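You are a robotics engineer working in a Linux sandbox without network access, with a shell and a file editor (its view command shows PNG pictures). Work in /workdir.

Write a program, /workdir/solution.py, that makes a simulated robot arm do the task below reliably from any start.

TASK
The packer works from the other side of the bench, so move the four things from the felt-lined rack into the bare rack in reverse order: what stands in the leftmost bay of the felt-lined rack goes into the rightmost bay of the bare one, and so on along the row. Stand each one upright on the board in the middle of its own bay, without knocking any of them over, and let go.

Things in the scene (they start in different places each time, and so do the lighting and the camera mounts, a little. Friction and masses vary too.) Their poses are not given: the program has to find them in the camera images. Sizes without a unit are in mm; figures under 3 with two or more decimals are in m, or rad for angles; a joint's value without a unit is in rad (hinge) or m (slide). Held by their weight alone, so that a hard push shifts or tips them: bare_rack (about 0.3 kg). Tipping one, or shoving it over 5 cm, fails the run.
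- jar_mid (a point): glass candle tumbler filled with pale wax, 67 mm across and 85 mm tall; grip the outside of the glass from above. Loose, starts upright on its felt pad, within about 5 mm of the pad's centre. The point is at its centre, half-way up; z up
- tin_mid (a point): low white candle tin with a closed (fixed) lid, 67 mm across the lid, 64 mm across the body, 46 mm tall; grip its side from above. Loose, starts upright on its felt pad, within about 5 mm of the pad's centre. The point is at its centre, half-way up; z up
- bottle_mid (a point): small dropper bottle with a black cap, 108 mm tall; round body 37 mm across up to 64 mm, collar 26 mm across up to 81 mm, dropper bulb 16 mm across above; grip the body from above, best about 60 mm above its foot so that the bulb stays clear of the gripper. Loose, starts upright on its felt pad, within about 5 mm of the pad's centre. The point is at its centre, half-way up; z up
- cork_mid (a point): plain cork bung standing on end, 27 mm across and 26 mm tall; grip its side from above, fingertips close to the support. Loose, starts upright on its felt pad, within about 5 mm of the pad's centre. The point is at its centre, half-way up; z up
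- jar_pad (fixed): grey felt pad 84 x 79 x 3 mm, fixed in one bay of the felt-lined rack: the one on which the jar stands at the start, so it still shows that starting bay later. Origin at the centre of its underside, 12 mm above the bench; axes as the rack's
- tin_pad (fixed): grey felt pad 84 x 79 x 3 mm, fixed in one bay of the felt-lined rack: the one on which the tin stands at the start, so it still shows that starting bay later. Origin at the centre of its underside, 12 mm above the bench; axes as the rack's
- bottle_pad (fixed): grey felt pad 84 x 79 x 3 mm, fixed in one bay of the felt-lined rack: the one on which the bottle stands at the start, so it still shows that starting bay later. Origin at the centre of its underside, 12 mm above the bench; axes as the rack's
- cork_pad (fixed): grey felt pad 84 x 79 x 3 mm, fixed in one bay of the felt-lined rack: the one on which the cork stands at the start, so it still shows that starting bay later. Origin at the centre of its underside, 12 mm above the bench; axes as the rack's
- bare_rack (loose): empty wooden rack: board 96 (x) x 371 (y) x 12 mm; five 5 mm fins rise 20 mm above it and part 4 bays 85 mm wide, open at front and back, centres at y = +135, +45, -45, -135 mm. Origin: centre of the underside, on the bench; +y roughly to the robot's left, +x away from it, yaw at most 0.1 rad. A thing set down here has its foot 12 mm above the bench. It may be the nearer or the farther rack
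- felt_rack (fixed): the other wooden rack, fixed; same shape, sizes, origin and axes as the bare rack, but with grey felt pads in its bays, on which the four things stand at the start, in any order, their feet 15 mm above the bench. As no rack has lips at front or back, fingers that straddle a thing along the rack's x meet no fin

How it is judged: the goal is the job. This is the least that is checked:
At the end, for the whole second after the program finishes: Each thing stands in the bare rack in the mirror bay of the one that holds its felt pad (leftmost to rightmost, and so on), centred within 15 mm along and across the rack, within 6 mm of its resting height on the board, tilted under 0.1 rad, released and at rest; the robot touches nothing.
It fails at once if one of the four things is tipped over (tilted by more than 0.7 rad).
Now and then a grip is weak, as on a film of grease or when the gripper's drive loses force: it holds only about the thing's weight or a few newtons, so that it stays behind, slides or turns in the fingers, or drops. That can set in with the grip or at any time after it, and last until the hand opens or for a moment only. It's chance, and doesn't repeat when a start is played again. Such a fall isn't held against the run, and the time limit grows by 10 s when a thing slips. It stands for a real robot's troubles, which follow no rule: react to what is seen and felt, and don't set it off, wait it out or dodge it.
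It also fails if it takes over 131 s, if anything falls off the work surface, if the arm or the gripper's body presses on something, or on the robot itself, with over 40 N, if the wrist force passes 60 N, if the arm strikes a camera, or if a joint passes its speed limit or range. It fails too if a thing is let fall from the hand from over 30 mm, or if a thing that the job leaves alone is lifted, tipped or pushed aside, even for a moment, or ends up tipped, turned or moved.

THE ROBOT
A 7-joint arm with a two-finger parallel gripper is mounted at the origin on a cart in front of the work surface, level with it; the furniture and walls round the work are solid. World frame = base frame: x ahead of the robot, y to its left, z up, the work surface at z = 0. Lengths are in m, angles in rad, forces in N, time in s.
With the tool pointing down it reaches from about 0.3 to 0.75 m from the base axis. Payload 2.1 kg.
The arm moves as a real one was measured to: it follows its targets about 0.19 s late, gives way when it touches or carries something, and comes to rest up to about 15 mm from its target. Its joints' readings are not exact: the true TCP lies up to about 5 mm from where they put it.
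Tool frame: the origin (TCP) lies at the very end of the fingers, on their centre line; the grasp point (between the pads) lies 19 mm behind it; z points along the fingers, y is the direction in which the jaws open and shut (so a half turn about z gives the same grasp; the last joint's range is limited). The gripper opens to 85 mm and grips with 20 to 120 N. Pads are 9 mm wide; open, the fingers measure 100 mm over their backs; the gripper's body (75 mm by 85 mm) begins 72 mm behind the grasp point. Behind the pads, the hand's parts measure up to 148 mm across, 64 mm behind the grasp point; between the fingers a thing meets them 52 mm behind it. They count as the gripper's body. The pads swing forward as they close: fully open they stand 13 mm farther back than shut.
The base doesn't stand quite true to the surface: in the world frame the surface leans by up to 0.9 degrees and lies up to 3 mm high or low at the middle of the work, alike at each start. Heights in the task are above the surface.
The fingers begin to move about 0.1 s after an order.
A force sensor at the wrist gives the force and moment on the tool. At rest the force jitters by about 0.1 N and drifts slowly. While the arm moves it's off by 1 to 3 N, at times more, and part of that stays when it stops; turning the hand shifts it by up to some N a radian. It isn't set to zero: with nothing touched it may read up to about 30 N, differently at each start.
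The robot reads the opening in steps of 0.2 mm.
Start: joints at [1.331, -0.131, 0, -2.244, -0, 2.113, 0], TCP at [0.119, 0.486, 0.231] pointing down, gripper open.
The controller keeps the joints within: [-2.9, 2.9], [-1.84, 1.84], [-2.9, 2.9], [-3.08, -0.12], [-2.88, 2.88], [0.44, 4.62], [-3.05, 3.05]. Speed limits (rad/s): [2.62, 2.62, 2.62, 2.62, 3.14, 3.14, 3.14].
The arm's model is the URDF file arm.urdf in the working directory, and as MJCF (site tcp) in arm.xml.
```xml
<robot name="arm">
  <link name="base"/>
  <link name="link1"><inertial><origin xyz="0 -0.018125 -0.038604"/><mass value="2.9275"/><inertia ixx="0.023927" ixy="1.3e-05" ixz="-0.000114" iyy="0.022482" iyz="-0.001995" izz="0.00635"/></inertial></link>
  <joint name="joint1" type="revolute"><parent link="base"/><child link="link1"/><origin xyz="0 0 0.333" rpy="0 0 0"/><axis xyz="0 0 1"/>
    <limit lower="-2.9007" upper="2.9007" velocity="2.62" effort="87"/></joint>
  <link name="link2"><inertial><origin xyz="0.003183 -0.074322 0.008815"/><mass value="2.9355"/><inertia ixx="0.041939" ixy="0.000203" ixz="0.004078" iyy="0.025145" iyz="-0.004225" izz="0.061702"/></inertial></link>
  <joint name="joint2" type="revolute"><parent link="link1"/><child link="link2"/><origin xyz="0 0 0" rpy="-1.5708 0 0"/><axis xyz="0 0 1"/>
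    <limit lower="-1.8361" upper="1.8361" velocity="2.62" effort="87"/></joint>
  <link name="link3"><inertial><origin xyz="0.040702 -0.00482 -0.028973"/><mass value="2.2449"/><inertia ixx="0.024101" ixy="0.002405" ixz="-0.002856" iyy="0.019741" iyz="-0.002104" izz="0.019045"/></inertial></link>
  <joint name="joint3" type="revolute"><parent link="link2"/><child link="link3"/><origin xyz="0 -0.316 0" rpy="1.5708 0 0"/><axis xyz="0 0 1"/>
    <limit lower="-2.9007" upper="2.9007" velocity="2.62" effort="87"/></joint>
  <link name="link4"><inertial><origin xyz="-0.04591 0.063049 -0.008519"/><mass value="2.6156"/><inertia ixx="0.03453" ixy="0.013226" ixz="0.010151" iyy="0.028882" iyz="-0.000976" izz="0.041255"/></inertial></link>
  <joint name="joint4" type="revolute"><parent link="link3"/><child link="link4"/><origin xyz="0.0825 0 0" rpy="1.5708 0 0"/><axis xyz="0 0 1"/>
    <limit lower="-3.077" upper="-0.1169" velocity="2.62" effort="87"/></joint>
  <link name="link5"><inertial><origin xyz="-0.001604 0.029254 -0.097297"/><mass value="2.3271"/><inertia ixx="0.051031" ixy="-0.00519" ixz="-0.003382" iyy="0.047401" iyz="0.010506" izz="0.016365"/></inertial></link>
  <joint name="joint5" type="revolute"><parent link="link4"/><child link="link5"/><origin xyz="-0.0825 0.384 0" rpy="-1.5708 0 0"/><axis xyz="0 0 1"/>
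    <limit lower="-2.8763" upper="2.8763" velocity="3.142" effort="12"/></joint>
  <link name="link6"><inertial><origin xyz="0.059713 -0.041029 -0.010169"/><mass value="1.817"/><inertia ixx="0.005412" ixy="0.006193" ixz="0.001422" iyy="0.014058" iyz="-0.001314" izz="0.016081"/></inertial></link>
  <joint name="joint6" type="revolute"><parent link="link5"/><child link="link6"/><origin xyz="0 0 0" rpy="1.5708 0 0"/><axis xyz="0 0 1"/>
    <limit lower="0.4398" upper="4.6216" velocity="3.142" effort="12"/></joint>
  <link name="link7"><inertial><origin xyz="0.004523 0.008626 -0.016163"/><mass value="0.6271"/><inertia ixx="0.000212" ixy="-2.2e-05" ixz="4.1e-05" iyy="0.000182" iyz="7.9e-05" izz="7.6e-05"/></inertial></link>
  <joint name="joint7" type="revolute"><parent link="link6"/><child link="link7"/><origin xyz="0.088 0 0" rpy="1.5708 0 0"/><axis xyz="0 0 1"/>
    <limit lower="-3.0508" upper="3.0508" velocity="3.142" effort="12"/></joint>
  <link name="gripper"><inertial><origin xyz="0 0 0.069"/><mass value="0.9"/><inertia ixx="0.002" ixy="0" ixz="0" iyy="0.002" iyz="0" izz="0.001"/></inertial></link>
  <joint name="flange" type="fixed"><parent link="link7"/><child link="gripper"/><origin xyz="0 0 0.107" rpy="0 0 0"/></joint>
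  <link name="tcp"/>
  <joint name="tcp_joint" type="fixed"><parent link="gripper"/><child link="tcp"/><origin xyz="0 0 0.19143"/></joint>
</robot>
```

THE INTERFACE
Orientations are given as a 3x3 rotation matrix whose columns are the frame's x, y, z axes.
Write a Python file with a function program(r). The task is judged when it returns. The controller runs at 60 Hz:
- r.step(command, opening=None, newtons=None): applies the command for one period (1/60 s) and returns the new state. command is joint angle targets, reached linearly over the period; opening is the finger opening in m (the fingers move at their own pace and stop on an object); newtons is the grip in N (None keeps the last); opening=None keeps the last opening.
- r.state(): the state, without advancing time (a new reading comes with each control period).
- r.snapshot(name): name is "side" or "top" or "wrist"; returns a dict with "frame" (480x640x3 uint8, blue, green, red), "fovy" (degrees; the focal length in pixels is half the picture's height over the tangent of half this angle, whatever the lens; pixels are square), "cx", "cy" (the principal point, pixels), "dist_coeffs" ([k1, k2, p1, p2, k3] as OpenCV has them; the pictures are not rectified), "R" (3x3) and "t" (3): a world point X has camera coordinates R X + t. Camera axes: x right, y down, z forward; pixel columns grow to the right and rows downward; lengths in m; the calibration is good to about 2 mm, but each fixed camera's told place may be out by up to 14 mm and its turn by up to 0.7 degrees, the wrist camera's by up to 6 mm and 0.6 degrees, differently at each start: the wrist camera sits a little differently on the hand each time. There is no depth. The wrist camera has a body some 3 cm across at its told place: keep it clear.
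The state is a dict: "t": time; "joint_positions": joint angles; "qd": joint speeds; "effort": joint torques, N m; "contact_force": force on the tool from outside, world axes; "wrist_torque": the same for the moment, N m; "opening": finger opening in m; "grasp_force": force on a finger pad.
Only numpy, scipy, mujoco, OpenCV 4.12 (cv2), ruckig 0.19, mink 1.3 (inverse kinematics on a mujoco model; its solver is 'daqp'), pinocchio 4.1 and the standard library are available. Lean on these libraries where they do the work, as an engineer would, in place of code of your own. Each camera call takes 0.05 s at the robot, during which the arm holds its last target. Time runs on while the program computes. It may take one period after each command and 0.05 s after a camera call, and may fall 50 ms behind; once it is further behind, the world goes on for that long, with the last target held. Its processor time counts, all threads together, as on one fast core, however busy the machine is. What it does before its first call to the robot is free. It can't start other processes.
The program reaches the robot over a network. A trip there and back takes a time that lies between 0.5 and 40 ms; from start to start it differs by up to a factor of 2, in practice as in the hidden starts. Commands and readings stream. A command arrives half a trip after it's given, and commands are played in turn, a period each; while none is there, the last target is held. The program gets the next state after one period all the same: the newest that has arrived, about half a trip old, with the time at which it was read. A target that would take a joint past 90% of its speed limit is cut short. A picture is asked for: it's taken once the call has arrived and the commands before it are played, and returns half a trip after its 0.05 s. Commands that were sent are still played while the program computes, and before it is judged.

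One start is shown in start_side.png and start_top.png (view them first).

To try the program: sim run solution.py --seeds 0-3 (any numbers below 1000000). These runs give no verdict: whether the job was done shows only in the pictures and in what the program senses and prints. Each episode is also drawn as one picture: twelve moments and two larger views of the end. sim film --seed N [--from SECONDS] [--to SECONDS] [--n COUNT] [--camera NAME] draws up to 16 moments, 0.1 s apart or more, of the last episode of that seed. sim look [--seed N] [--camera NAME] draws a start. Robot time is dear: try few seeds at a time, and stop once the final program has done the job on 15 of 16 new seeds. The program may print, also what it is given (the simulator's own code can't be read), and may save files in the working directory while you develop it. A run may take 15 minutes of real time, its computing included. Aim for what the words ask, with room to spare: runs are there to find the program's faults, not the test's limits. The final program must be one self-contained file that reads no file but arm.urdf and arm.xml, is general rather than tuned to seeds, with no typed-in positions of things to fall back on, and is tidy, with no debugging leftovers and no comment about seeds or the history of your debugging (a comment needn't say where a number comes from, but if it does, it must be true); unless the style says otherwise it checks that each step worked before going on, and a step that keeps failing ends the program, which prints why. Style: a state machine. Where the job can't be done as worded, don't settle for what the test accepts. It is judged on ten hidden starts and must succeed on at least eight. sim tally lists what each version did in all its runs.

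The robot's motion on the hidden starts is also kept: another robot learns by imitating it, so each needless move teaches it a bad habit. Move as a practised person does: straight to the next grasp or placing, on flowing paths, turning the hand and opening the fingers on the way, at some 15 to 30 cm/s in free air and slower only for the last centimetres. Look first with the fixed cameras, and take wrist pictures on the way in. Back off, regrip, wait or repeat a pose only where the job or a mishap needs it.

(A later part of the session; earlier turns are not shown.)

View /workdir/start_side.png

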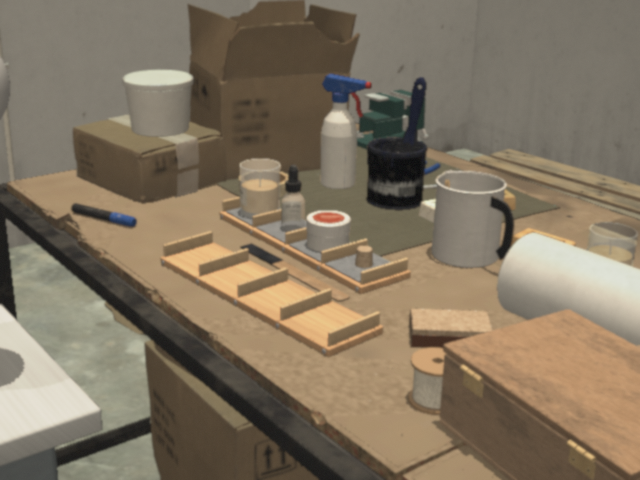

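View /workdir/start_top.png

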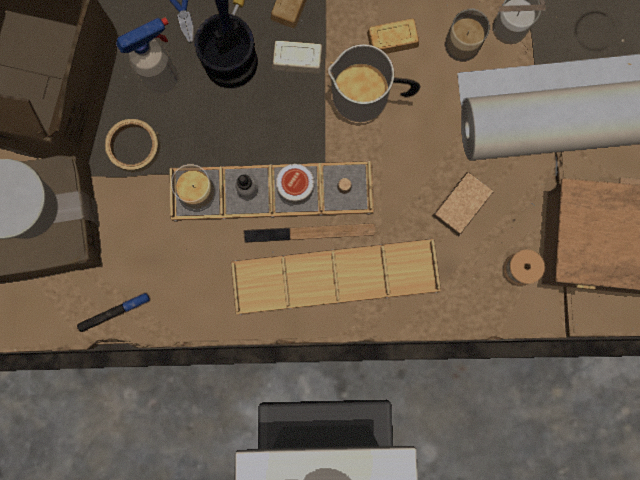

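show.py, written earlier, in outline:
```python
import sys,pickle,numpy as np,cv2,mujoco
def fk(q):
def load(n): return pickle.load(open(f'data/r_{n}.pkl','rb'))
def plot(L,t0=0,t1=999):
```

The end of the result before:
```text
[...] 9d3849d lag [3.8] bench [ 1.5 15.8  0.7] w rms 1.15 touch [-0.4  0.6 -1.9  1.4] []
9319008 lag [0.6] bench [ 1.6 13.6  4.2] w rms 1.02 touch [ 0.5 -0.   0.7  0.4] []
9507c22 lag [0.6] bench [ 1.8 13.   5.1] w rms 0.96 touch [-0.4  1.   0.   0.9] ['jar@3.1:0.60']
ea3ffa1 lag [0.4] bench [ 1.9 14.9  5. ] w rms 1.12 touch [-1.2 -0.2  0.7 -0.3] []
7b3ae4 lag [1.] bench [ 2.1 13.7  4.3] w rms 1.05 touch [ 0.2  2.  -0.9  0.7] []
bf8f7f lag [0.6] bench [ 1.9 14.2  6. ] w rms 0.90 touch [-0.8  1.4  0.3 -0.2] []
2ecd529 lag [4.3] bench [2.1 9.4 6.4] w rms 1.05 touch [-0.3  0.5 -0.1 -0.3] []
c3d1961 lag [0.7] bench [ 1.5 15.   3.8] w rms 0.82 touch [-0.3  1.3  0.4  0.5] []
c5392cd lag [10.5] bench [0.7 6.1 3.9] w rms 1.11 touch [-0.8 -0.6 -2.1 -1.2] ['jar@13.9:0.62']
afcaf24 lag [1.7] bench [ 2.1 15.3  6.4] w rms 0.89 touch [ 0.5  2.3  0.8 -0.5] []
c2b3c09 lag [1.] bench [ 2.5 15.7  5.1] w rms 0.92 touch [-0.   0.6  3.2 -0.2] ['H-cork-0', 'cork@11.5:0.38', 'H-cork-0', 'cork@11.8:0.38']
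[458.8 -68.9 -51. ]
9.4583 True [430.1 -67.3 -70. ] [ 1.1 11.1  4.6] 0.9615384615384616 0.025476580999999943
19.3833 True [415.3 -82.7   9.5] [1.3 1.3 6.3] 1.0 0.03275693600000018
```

```bash
cd /workdir; sed 's/^INJ={}/INJ={0:(0,9),1:(0,9),2:(0,9),3:(0,9)}/' dev.py > inj1.py
sed 's/^INJ={}/INJ={0:(.8,.22),2:(.5,.22)}/' dev.py > inj2.py
sim run inj1.py --seeds 23; sim run inj2.py --seeds 25,7
```

```text
seed 23: ran (39.26 s, 1.14 s of it while the program computed)
  peaks (forces smoothed over 0.04 s; joint_speed as a share of its limit): {'wrist_N': 11.71, 'joint_speed': 0.41}
  printed:
    felt rack, left to right: jar, cork, bottle, tin
    INJECT 3.8583
    4.2 s, jar: it stays behind
    10.8 s, jar: stands in bay 4, 3 mm from its middle
          [2.7 1.7 0.1] [7.7, -0.3, -0.5, -0.6, -0.5, -0.7, -0.6, 'hand [ -1.    0.1 -27.8] down [-0.   0.7  0. ]']
    INJECT 12.625
    13.0 s, tin: it stays behind
    17.5 s, tin: stands in bay 1, 4 mm from its middle
          [ 2.1 -3.1 -0.6] [8.6, -0.1, -0.3, -0.5, 'hand [ 1.1  0.1 -9.4] down [ 0.1 -0.1 -0.3]']
    INJECT 19.3083
    19.7 s, cork: it stays behind
    25.3 s, cork: not seen in the middle of its bay
    26.3 s, cork: stands in bay 3, 2 mm from its middle
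          [ 0.3 -1.5 -0.1] [8.3, 0.2, 0.1, 0.2, -0.1, 'hand [-0.5 -0.1 -5.4] down [-1.1  0.4  0.2]']
    INJECT 28.7417
    29.1 s, bottle: it stays behind
    36.9 s, bottle: stands in bay 2, 2 mm from its middle
          [ 2.4  0.6 -0.1] [7.5, 0.5, 0.5, 0.8, 'hand [  0.3   0.4 -44. ] down [ 0.4  0.6 -0.1]']
    done: each thing was seen standing in its mirror bay
    LOG 8becc6f
seed 23 drawn, picture: /workdir/pics/film_37_23.png
1 run
seed 25: ran (42.45 s, 4.28 s of it while the program computed)
  peaks (forces smoothed over 0.04 s; joint_speed as a share of its limit): {'wrist_N': 10.75, 'joint_speed': 0.39}
  printed:
    felt rack, left to right: jar, bottle, tin, cork
    INJECT 6.125
    6.5 s, jar: it slipped out of the fingers
    19.3 s, jar: not seen in the middle of its bay
    24.1 s, jar: stands in bay 4, 2 mm from its middle
          [ 2.   0.5 -0.1] [-0.0, -0.2, -0.2, -7.8, -4.9, -3.4, 'hand [ -0.2  -4.9 -26.3] down [-1.7 -0.4 -0.1]', -0.6, -0.7, 'hand [ -0.1   0.1 -27.7] down [0.1 0.4 0.2]']
    28.6 s, cork: stands in bay 1, 0 mm from its middle
          [-0.1 -0.2 -0.3] [-0.2, 0.5, 0.0, 'hand [ 0.4 -0.1 -5.6] down [-1.4 -0.1  0.6]']
    INJECT 31.75
    32.1 s, bottle: it is sliding in the fingers
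    stopped: the bottle is not seen standing; it may have fallen over
    LOG 3d09c2c
seed 7: ran (44.74 s, 2.42 s of it while the program computed)
  peaks (forces smoothed over 0.04 s; joint_speed as a share of its limit): {'wrist_N': 26.93, 'joint_speed': 0.45}
  printed:
    felt rack, left to right: tin, cork, jar, bottle
    INJECT 5.4167
    5.8 s, tin: it slipped out of the fingers
    12.3 s, tin: stands in bay 4, 1 mm from its middle
          [ 0.5  0.4 -0.2] [-0.4, -0.7, -0.7, -0.7, -0.8, 'hand [ 0.2  0.2 -8.7] down [-1.1  0.7  0.3]']
    17.5 s, bottle: stands in bay 1, 1 mm from its middle
          [ 1.3 -0.7 -0.3] [-0.1, -0.0, -0.1, -0.2, 'hand [  1.    0.6 -43.3] down [-0.2 -0.2  0.7]']
    INJECT 20.1167
    20.6 s, cork: it slipped out of the fingers
    34.1 s, cork: not seen in the middle of its bay
    35.1 s, cork: stands in bay 3, 3 mm from its middle
          [ 0.6 -3.1  0.1] [-0.1, -0.4, -0.4, 0.0, -1.2, 'hand [ -0.6  -0.6 -13.4] down [-1.6 -1.2 -1.3]']
    36.5 s, jar: the hand met something on the way in
    42.2 s, jar: stands in bay 2, 2 mm from its middle
          [ 1.8 -0.1 -0.1] [-0.4, -0.6, -0.6, 'hand [  0.1   0.  -28.4] down [-0.5 -0.7  0.3]']
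    done: each thing was seen standing in its mirror bay
    LOG 39e0f89
seed 7 drawn, picture: /workdir/pics/film_39_7.png
seed 25 drawn, picture: /workdir/pics/film_39_25.png
2 run
```

```bash
cd /workdir; python - <<'E'
from show import *
ims=[]
for n,a,b in (('8becc6f',24.5,27),('39e0f89',20.5,38),('3d09c2c',6.5,20)):
    L=load(n);print([(round(t,1),s) for t,s in L['states'] if a<t<b]);pics(L,a,b,.42,7);ims.append(cv2.imread('w.png'))
cv2.imwrite('w.png',np.vstack(ims));plot(load('39e0f89'),19,40)
E
```

View /workdir/w.png

View /workdir/plot.png

```text
[(24.7, 'release'), (24.9, 'reach'), (25.3, 'search'), (26.3, 'reach')]
25.4 jar 0.84/1.0 cork 0.00/0.3 cork 1.00/0.6 [ 0.7  0.8 -0.3  1.8 12.6  3.6]
26.3 bare 0.59/0.4 [ 0.7  0.8 -0.2  1.8 12.6  3.6]
26.4 bare 1.00/0.1 cork 0.11/0.9 cork 1.00/0.5 bare 1.00/0.1 cork 0.11/1.2 cork 1.00/0.4 [ 0.7  0.9 -0.2  1.8 13.   3.4]
[(20.6, 'steady'), (20.8, 'let_go'), (21.3, 'search'), (28.3, 'reach'), (30.6, 'grip'), (31.1, 'lift'), (31.4, 'carry'), (33.1, 'set_down'), (33.5, 'release'), (33.7, 'reach'), (34.1, 'search'), (35.1, 'reach'), (36.5, 'search'), (37.5, 'reach')]
20.5 cork 0.00/0.0 cork 0.08/1.0 cork 0.54/1.9 bare 1.00/0.4 [ 1.   1.1 -0.5  1.7 13.3  6. ]
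21.3 cork 0.00/0.0 cork 0.00/0.0 cork 0.00/1.2 [ 1.   1.1 -0.5  1.7 13.3  6. ]
22.7 bare 0.67/0.2 [ 1.   1.1 -0.5  1.7 13.2  6. ]
22.7 felt 1.00/1.0 bare 1.00/0.4 tin 1.00/0.5 cork 0.11/1.8 cork 0.00/0.1 cork 0.33/2.2 felt 1.00/0.4 bare 1.00/0.2 tin 1.00/0.4 cork 0.47/4.9 cork 0.22/3.3 cork 0.33/0.5 [ 0.6  1.4 -1.1  1.6 12.8  5.8]
23.8 bare 0.53/0.2 [ 0.6  1.4 -1.1  1.6 12.8  5.8]
23.9 felt 1.00/1.2 bare 1.00/0.1 tin 1.00/0.4 felt 1.00/0.5 bare 1.00/0.3 tin 1.00/0.4 [ 0.8  2.1 -1.   1.6 13.   5.9]
25.4 bare 0.69/0.2 [ 0.8  2.1 -0.9  1.6 13.   5.9]
25.5 felt 1.00/2.0 bare 1.00/0.4 cork 0.00/0.0 cork 0.00/1.3 cork 0.14/3.1 felt 1.00/0.4 bare 1.00/0.3 cork 0.44/4.2 cork 0.25/4.1 cork 0.97/4.4 felt 1.00/0.2 bare 1.00/0.3 cork 0.33/2.2 cork 0.22/4.5 cork 0.47/1.3 [ 0.2  0.7 -1.1  1.5 12.8  6.8]
26.8 bare 0.77/0.1 [ 0.2  0.7 -1.1  1.5 12.8  6.8]
26.9 bare 1.00/0.7 tin 1.00/0.9 cork 0.00/0.3 cork 0.14/2.6 cork 0.42/2.5 bare 1.00/0.6 tin 1.00/0.3 cork 0.17/3.9 cork 0.28/5.1 cork 0.42/0.5 [ 0.1  1.  -0.5  1.5 13.   7.1]
28.3 bare 0.52/0.1 [ 0.1  1.  -0.5  1.5 13.   7.1]
28.3 felt 1.00/1.0 bare 1.00/0.1 cork 0.31/4.7 cork 0.22/2.0 cork 0.39/3.3 jar 0.98/0.4 felt 1.00/0.4 bare 1.00/0.1 cork 0.69/3.4 jar 0.98/0.3 felt 1.00/0.4 bare 1.00/0.1 cork 0.69/0.4 jar 0.98/0.3 [ 0.5  1.6 -0.4  1.6 12.4  7.5]
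30.0 felt 1.00/2.1 bare 1.00/1.1 cork 0.25/1.5 cork 0.03/0.3 cork 0.39/1.0 [-0.3  1.3 -1.   1.7 13.4  6.5]
31.1 cork 0.23/0.4 cork 0.08/1.2 cork 0.54/4.2 [-0.4  1.4 -1.1  1.7 13.5  6.8]
31.5 cork 0.54/0.8 cork 0.15/1.1 cork 0.46/3.1 [-0.3  1.3 -1.1  1.7 13.5  6.7]
32.5 cork 0.00/1.8 cork 0.77/0.8 bare 1.00/1.3 [ 0.5  1.3 -0.8  1.7 13.8  6.4]
34.2 tin 1.00/0.5 cork 0.00/0.3 cork 0.69/0.9 [ 0.8  1.3 -0.6  1.7 13.9  6.4]
35.1 bare 0.66/0.2 [ 0.8  1.3 -0.6  1.7 13.9  6.4]
35.2 felt 1.00/0.9 bare 1.00/0.2 tin 1.00/0.4 cork 0.06/0.9 cork 0.92/0.6 felt 1.00/0.3 bare 1.00/0.3 tin 1.00/0.3 cork 0.06/0.9 cork 0.92/0.5 [ 0.4  1.4 -1.2  1.7 13.8  6.5]
36.2 felt 1.00/1.1 bare 1.00/0.7 cork 0.00/0.1 cork 0.44/2.5 cork 0.39/1.2 jar 1.00/0.2 [ 0.8  1.5 -0.6  1.7 13.5  6.6]
36.4 felt 1.00/0.7 cork 0.00/0.0 cork 0.58/2.7 cork 0.42/1.3 jar 1.00/0.5 [ 1.1  1.7 -0.7  1.7 13.6  6.6]
37.5 bare 0.69/0.2 [ 1.1  1.7 -0.7  1.7 13.6  6.6]
37.6 felt 1.00/0.6 bare 1.00/0.7 cork 0.00/0.0 cork 0.56/3.0 cork 0.56/1.6 jar 0.99/0.9 felt 1.00/0.4 bare 1.00/0.6 cork 0.00/0.0 cork 0.56/3.0 cork 0.56/1.6 jar 0.99/0.2 [ 0.7  1.7 -0.8  1.7 13.8  6.5]
[(6.5, 'steady'), (6.8, 'let_go'), (7.3, 'search'), (14.5, 'reach'), (16.2, 'grip'), (16.6, 'lift'), (17.0, 'carry'), (18.2, 'set_down'), (18.5, 'release'), (18.6, 'reach'), (19.3, 'search')]
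6.9 jar 0.38/3.8 [0.5 1.  0.3 2.4 9.3 2.9]
7.3 jar 0.15/1.0 [0.5 0.8 0.3 2.5 9.8 2.6]
8.4 bare 0.07/0.6 [0.5 0.8 0.3 2.5 9.7 2.6]
8.5 felt 1.00/1.6 bare 0.95/1.7 jar 0.15/0.6 cork 1.00/0.5 felt 1.00/0.7 bare 1.00/0.1 jar 0.51/1.8 cork 1.00/0.6 [ 1.2  1.9  0.5  2.4 10.6  1.7]
9.6 bare 0.65/2.8 [ 1.4  1.9  0.2  2.4 10.1  1.8]
9.7 felt 0.96/1.5 bare 0.75/0.4 jar 0.08/1.3 cork 1.00/0.5 felt 0.96/0.5 bare 0.75/0.2 jar 0.19/4.1 cork 1.00/0.5 [2.  2.4 0.6 2.2 8.8 3.5]
11.5 bare 0.49/0.2 [2.  2.4 0.6 2.2 8.8 3.5]
11.6 felt 0.98/2.2 bare 0.88/0.1 jar 0.14/1.9 tin 1.00/0.5 felt 1.00/0.6 bare 0.88/0.4 jar 0.15/3.6 tin 1.00/0.5 [ 0.6  1.4 -0.3  2.1  8.2  6. ]
12.9 bare 0.62/0.2 [ 0.6  1.4 -0.3  2.1  8.2  5.9]
13.0 felt 1.00/0.5 bare 0.89/0.8 jar 0.14/1.2 felt 1.00/0.4 bare 0.89/0.2 jar 0.35/4.7 [ 0.7  1.7 -0.5  2.   7.9  5.5]
14.5 bare 0.62/0.2 [ 0.7  1.7 -0.5  2.   8.2  5.4]
14.6 felt 1.00/1.1 bare 0.78/0.7 jar 0.11/1.6 tin 1.00/0.9 cork 1.00/0.5 felt 1.00/0.4 bare 0.78/0.6 jar 0.81/2.4 tin 1.00/0.8 cork 1.00/0.5 felt 1.00/0.4 bare 1.00/0.6 jar 0.71/1.3 tin 1.00/0.8 cork 1.00/0.5 [ 1.3  2.2 -0.5  2.   9.1  4.7]
15.7 felt 1.00/1.2 bare 1.00/0.5 jar 0.40/0.9 cork 1.00/1.0 [ 1.4  1.4 -0.6  1.9  9.7  5.4]
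16.6 jar 0.27/4.2 [ 1.4  1.5 -0.7  1.8 10.2  5.6]
17.0 jar 0.65/4.3 [ 1.4  1.4 -0.6  2.  10.4  5.1]
17.4 jar 0.77/1.3 [ 1.4  1.5 -0.6  2.  10.7  5.2]
17.9 jar 0.81/0.8 bare 1.00/1.1 [ 1.7  1.5 -0.6  2.  11.4  5.1]
19.4 bare 0.95/0.8 jar 0.86/3.4 [ 2.2  1.6 -0.3  1.9 12.6  4.9]
```

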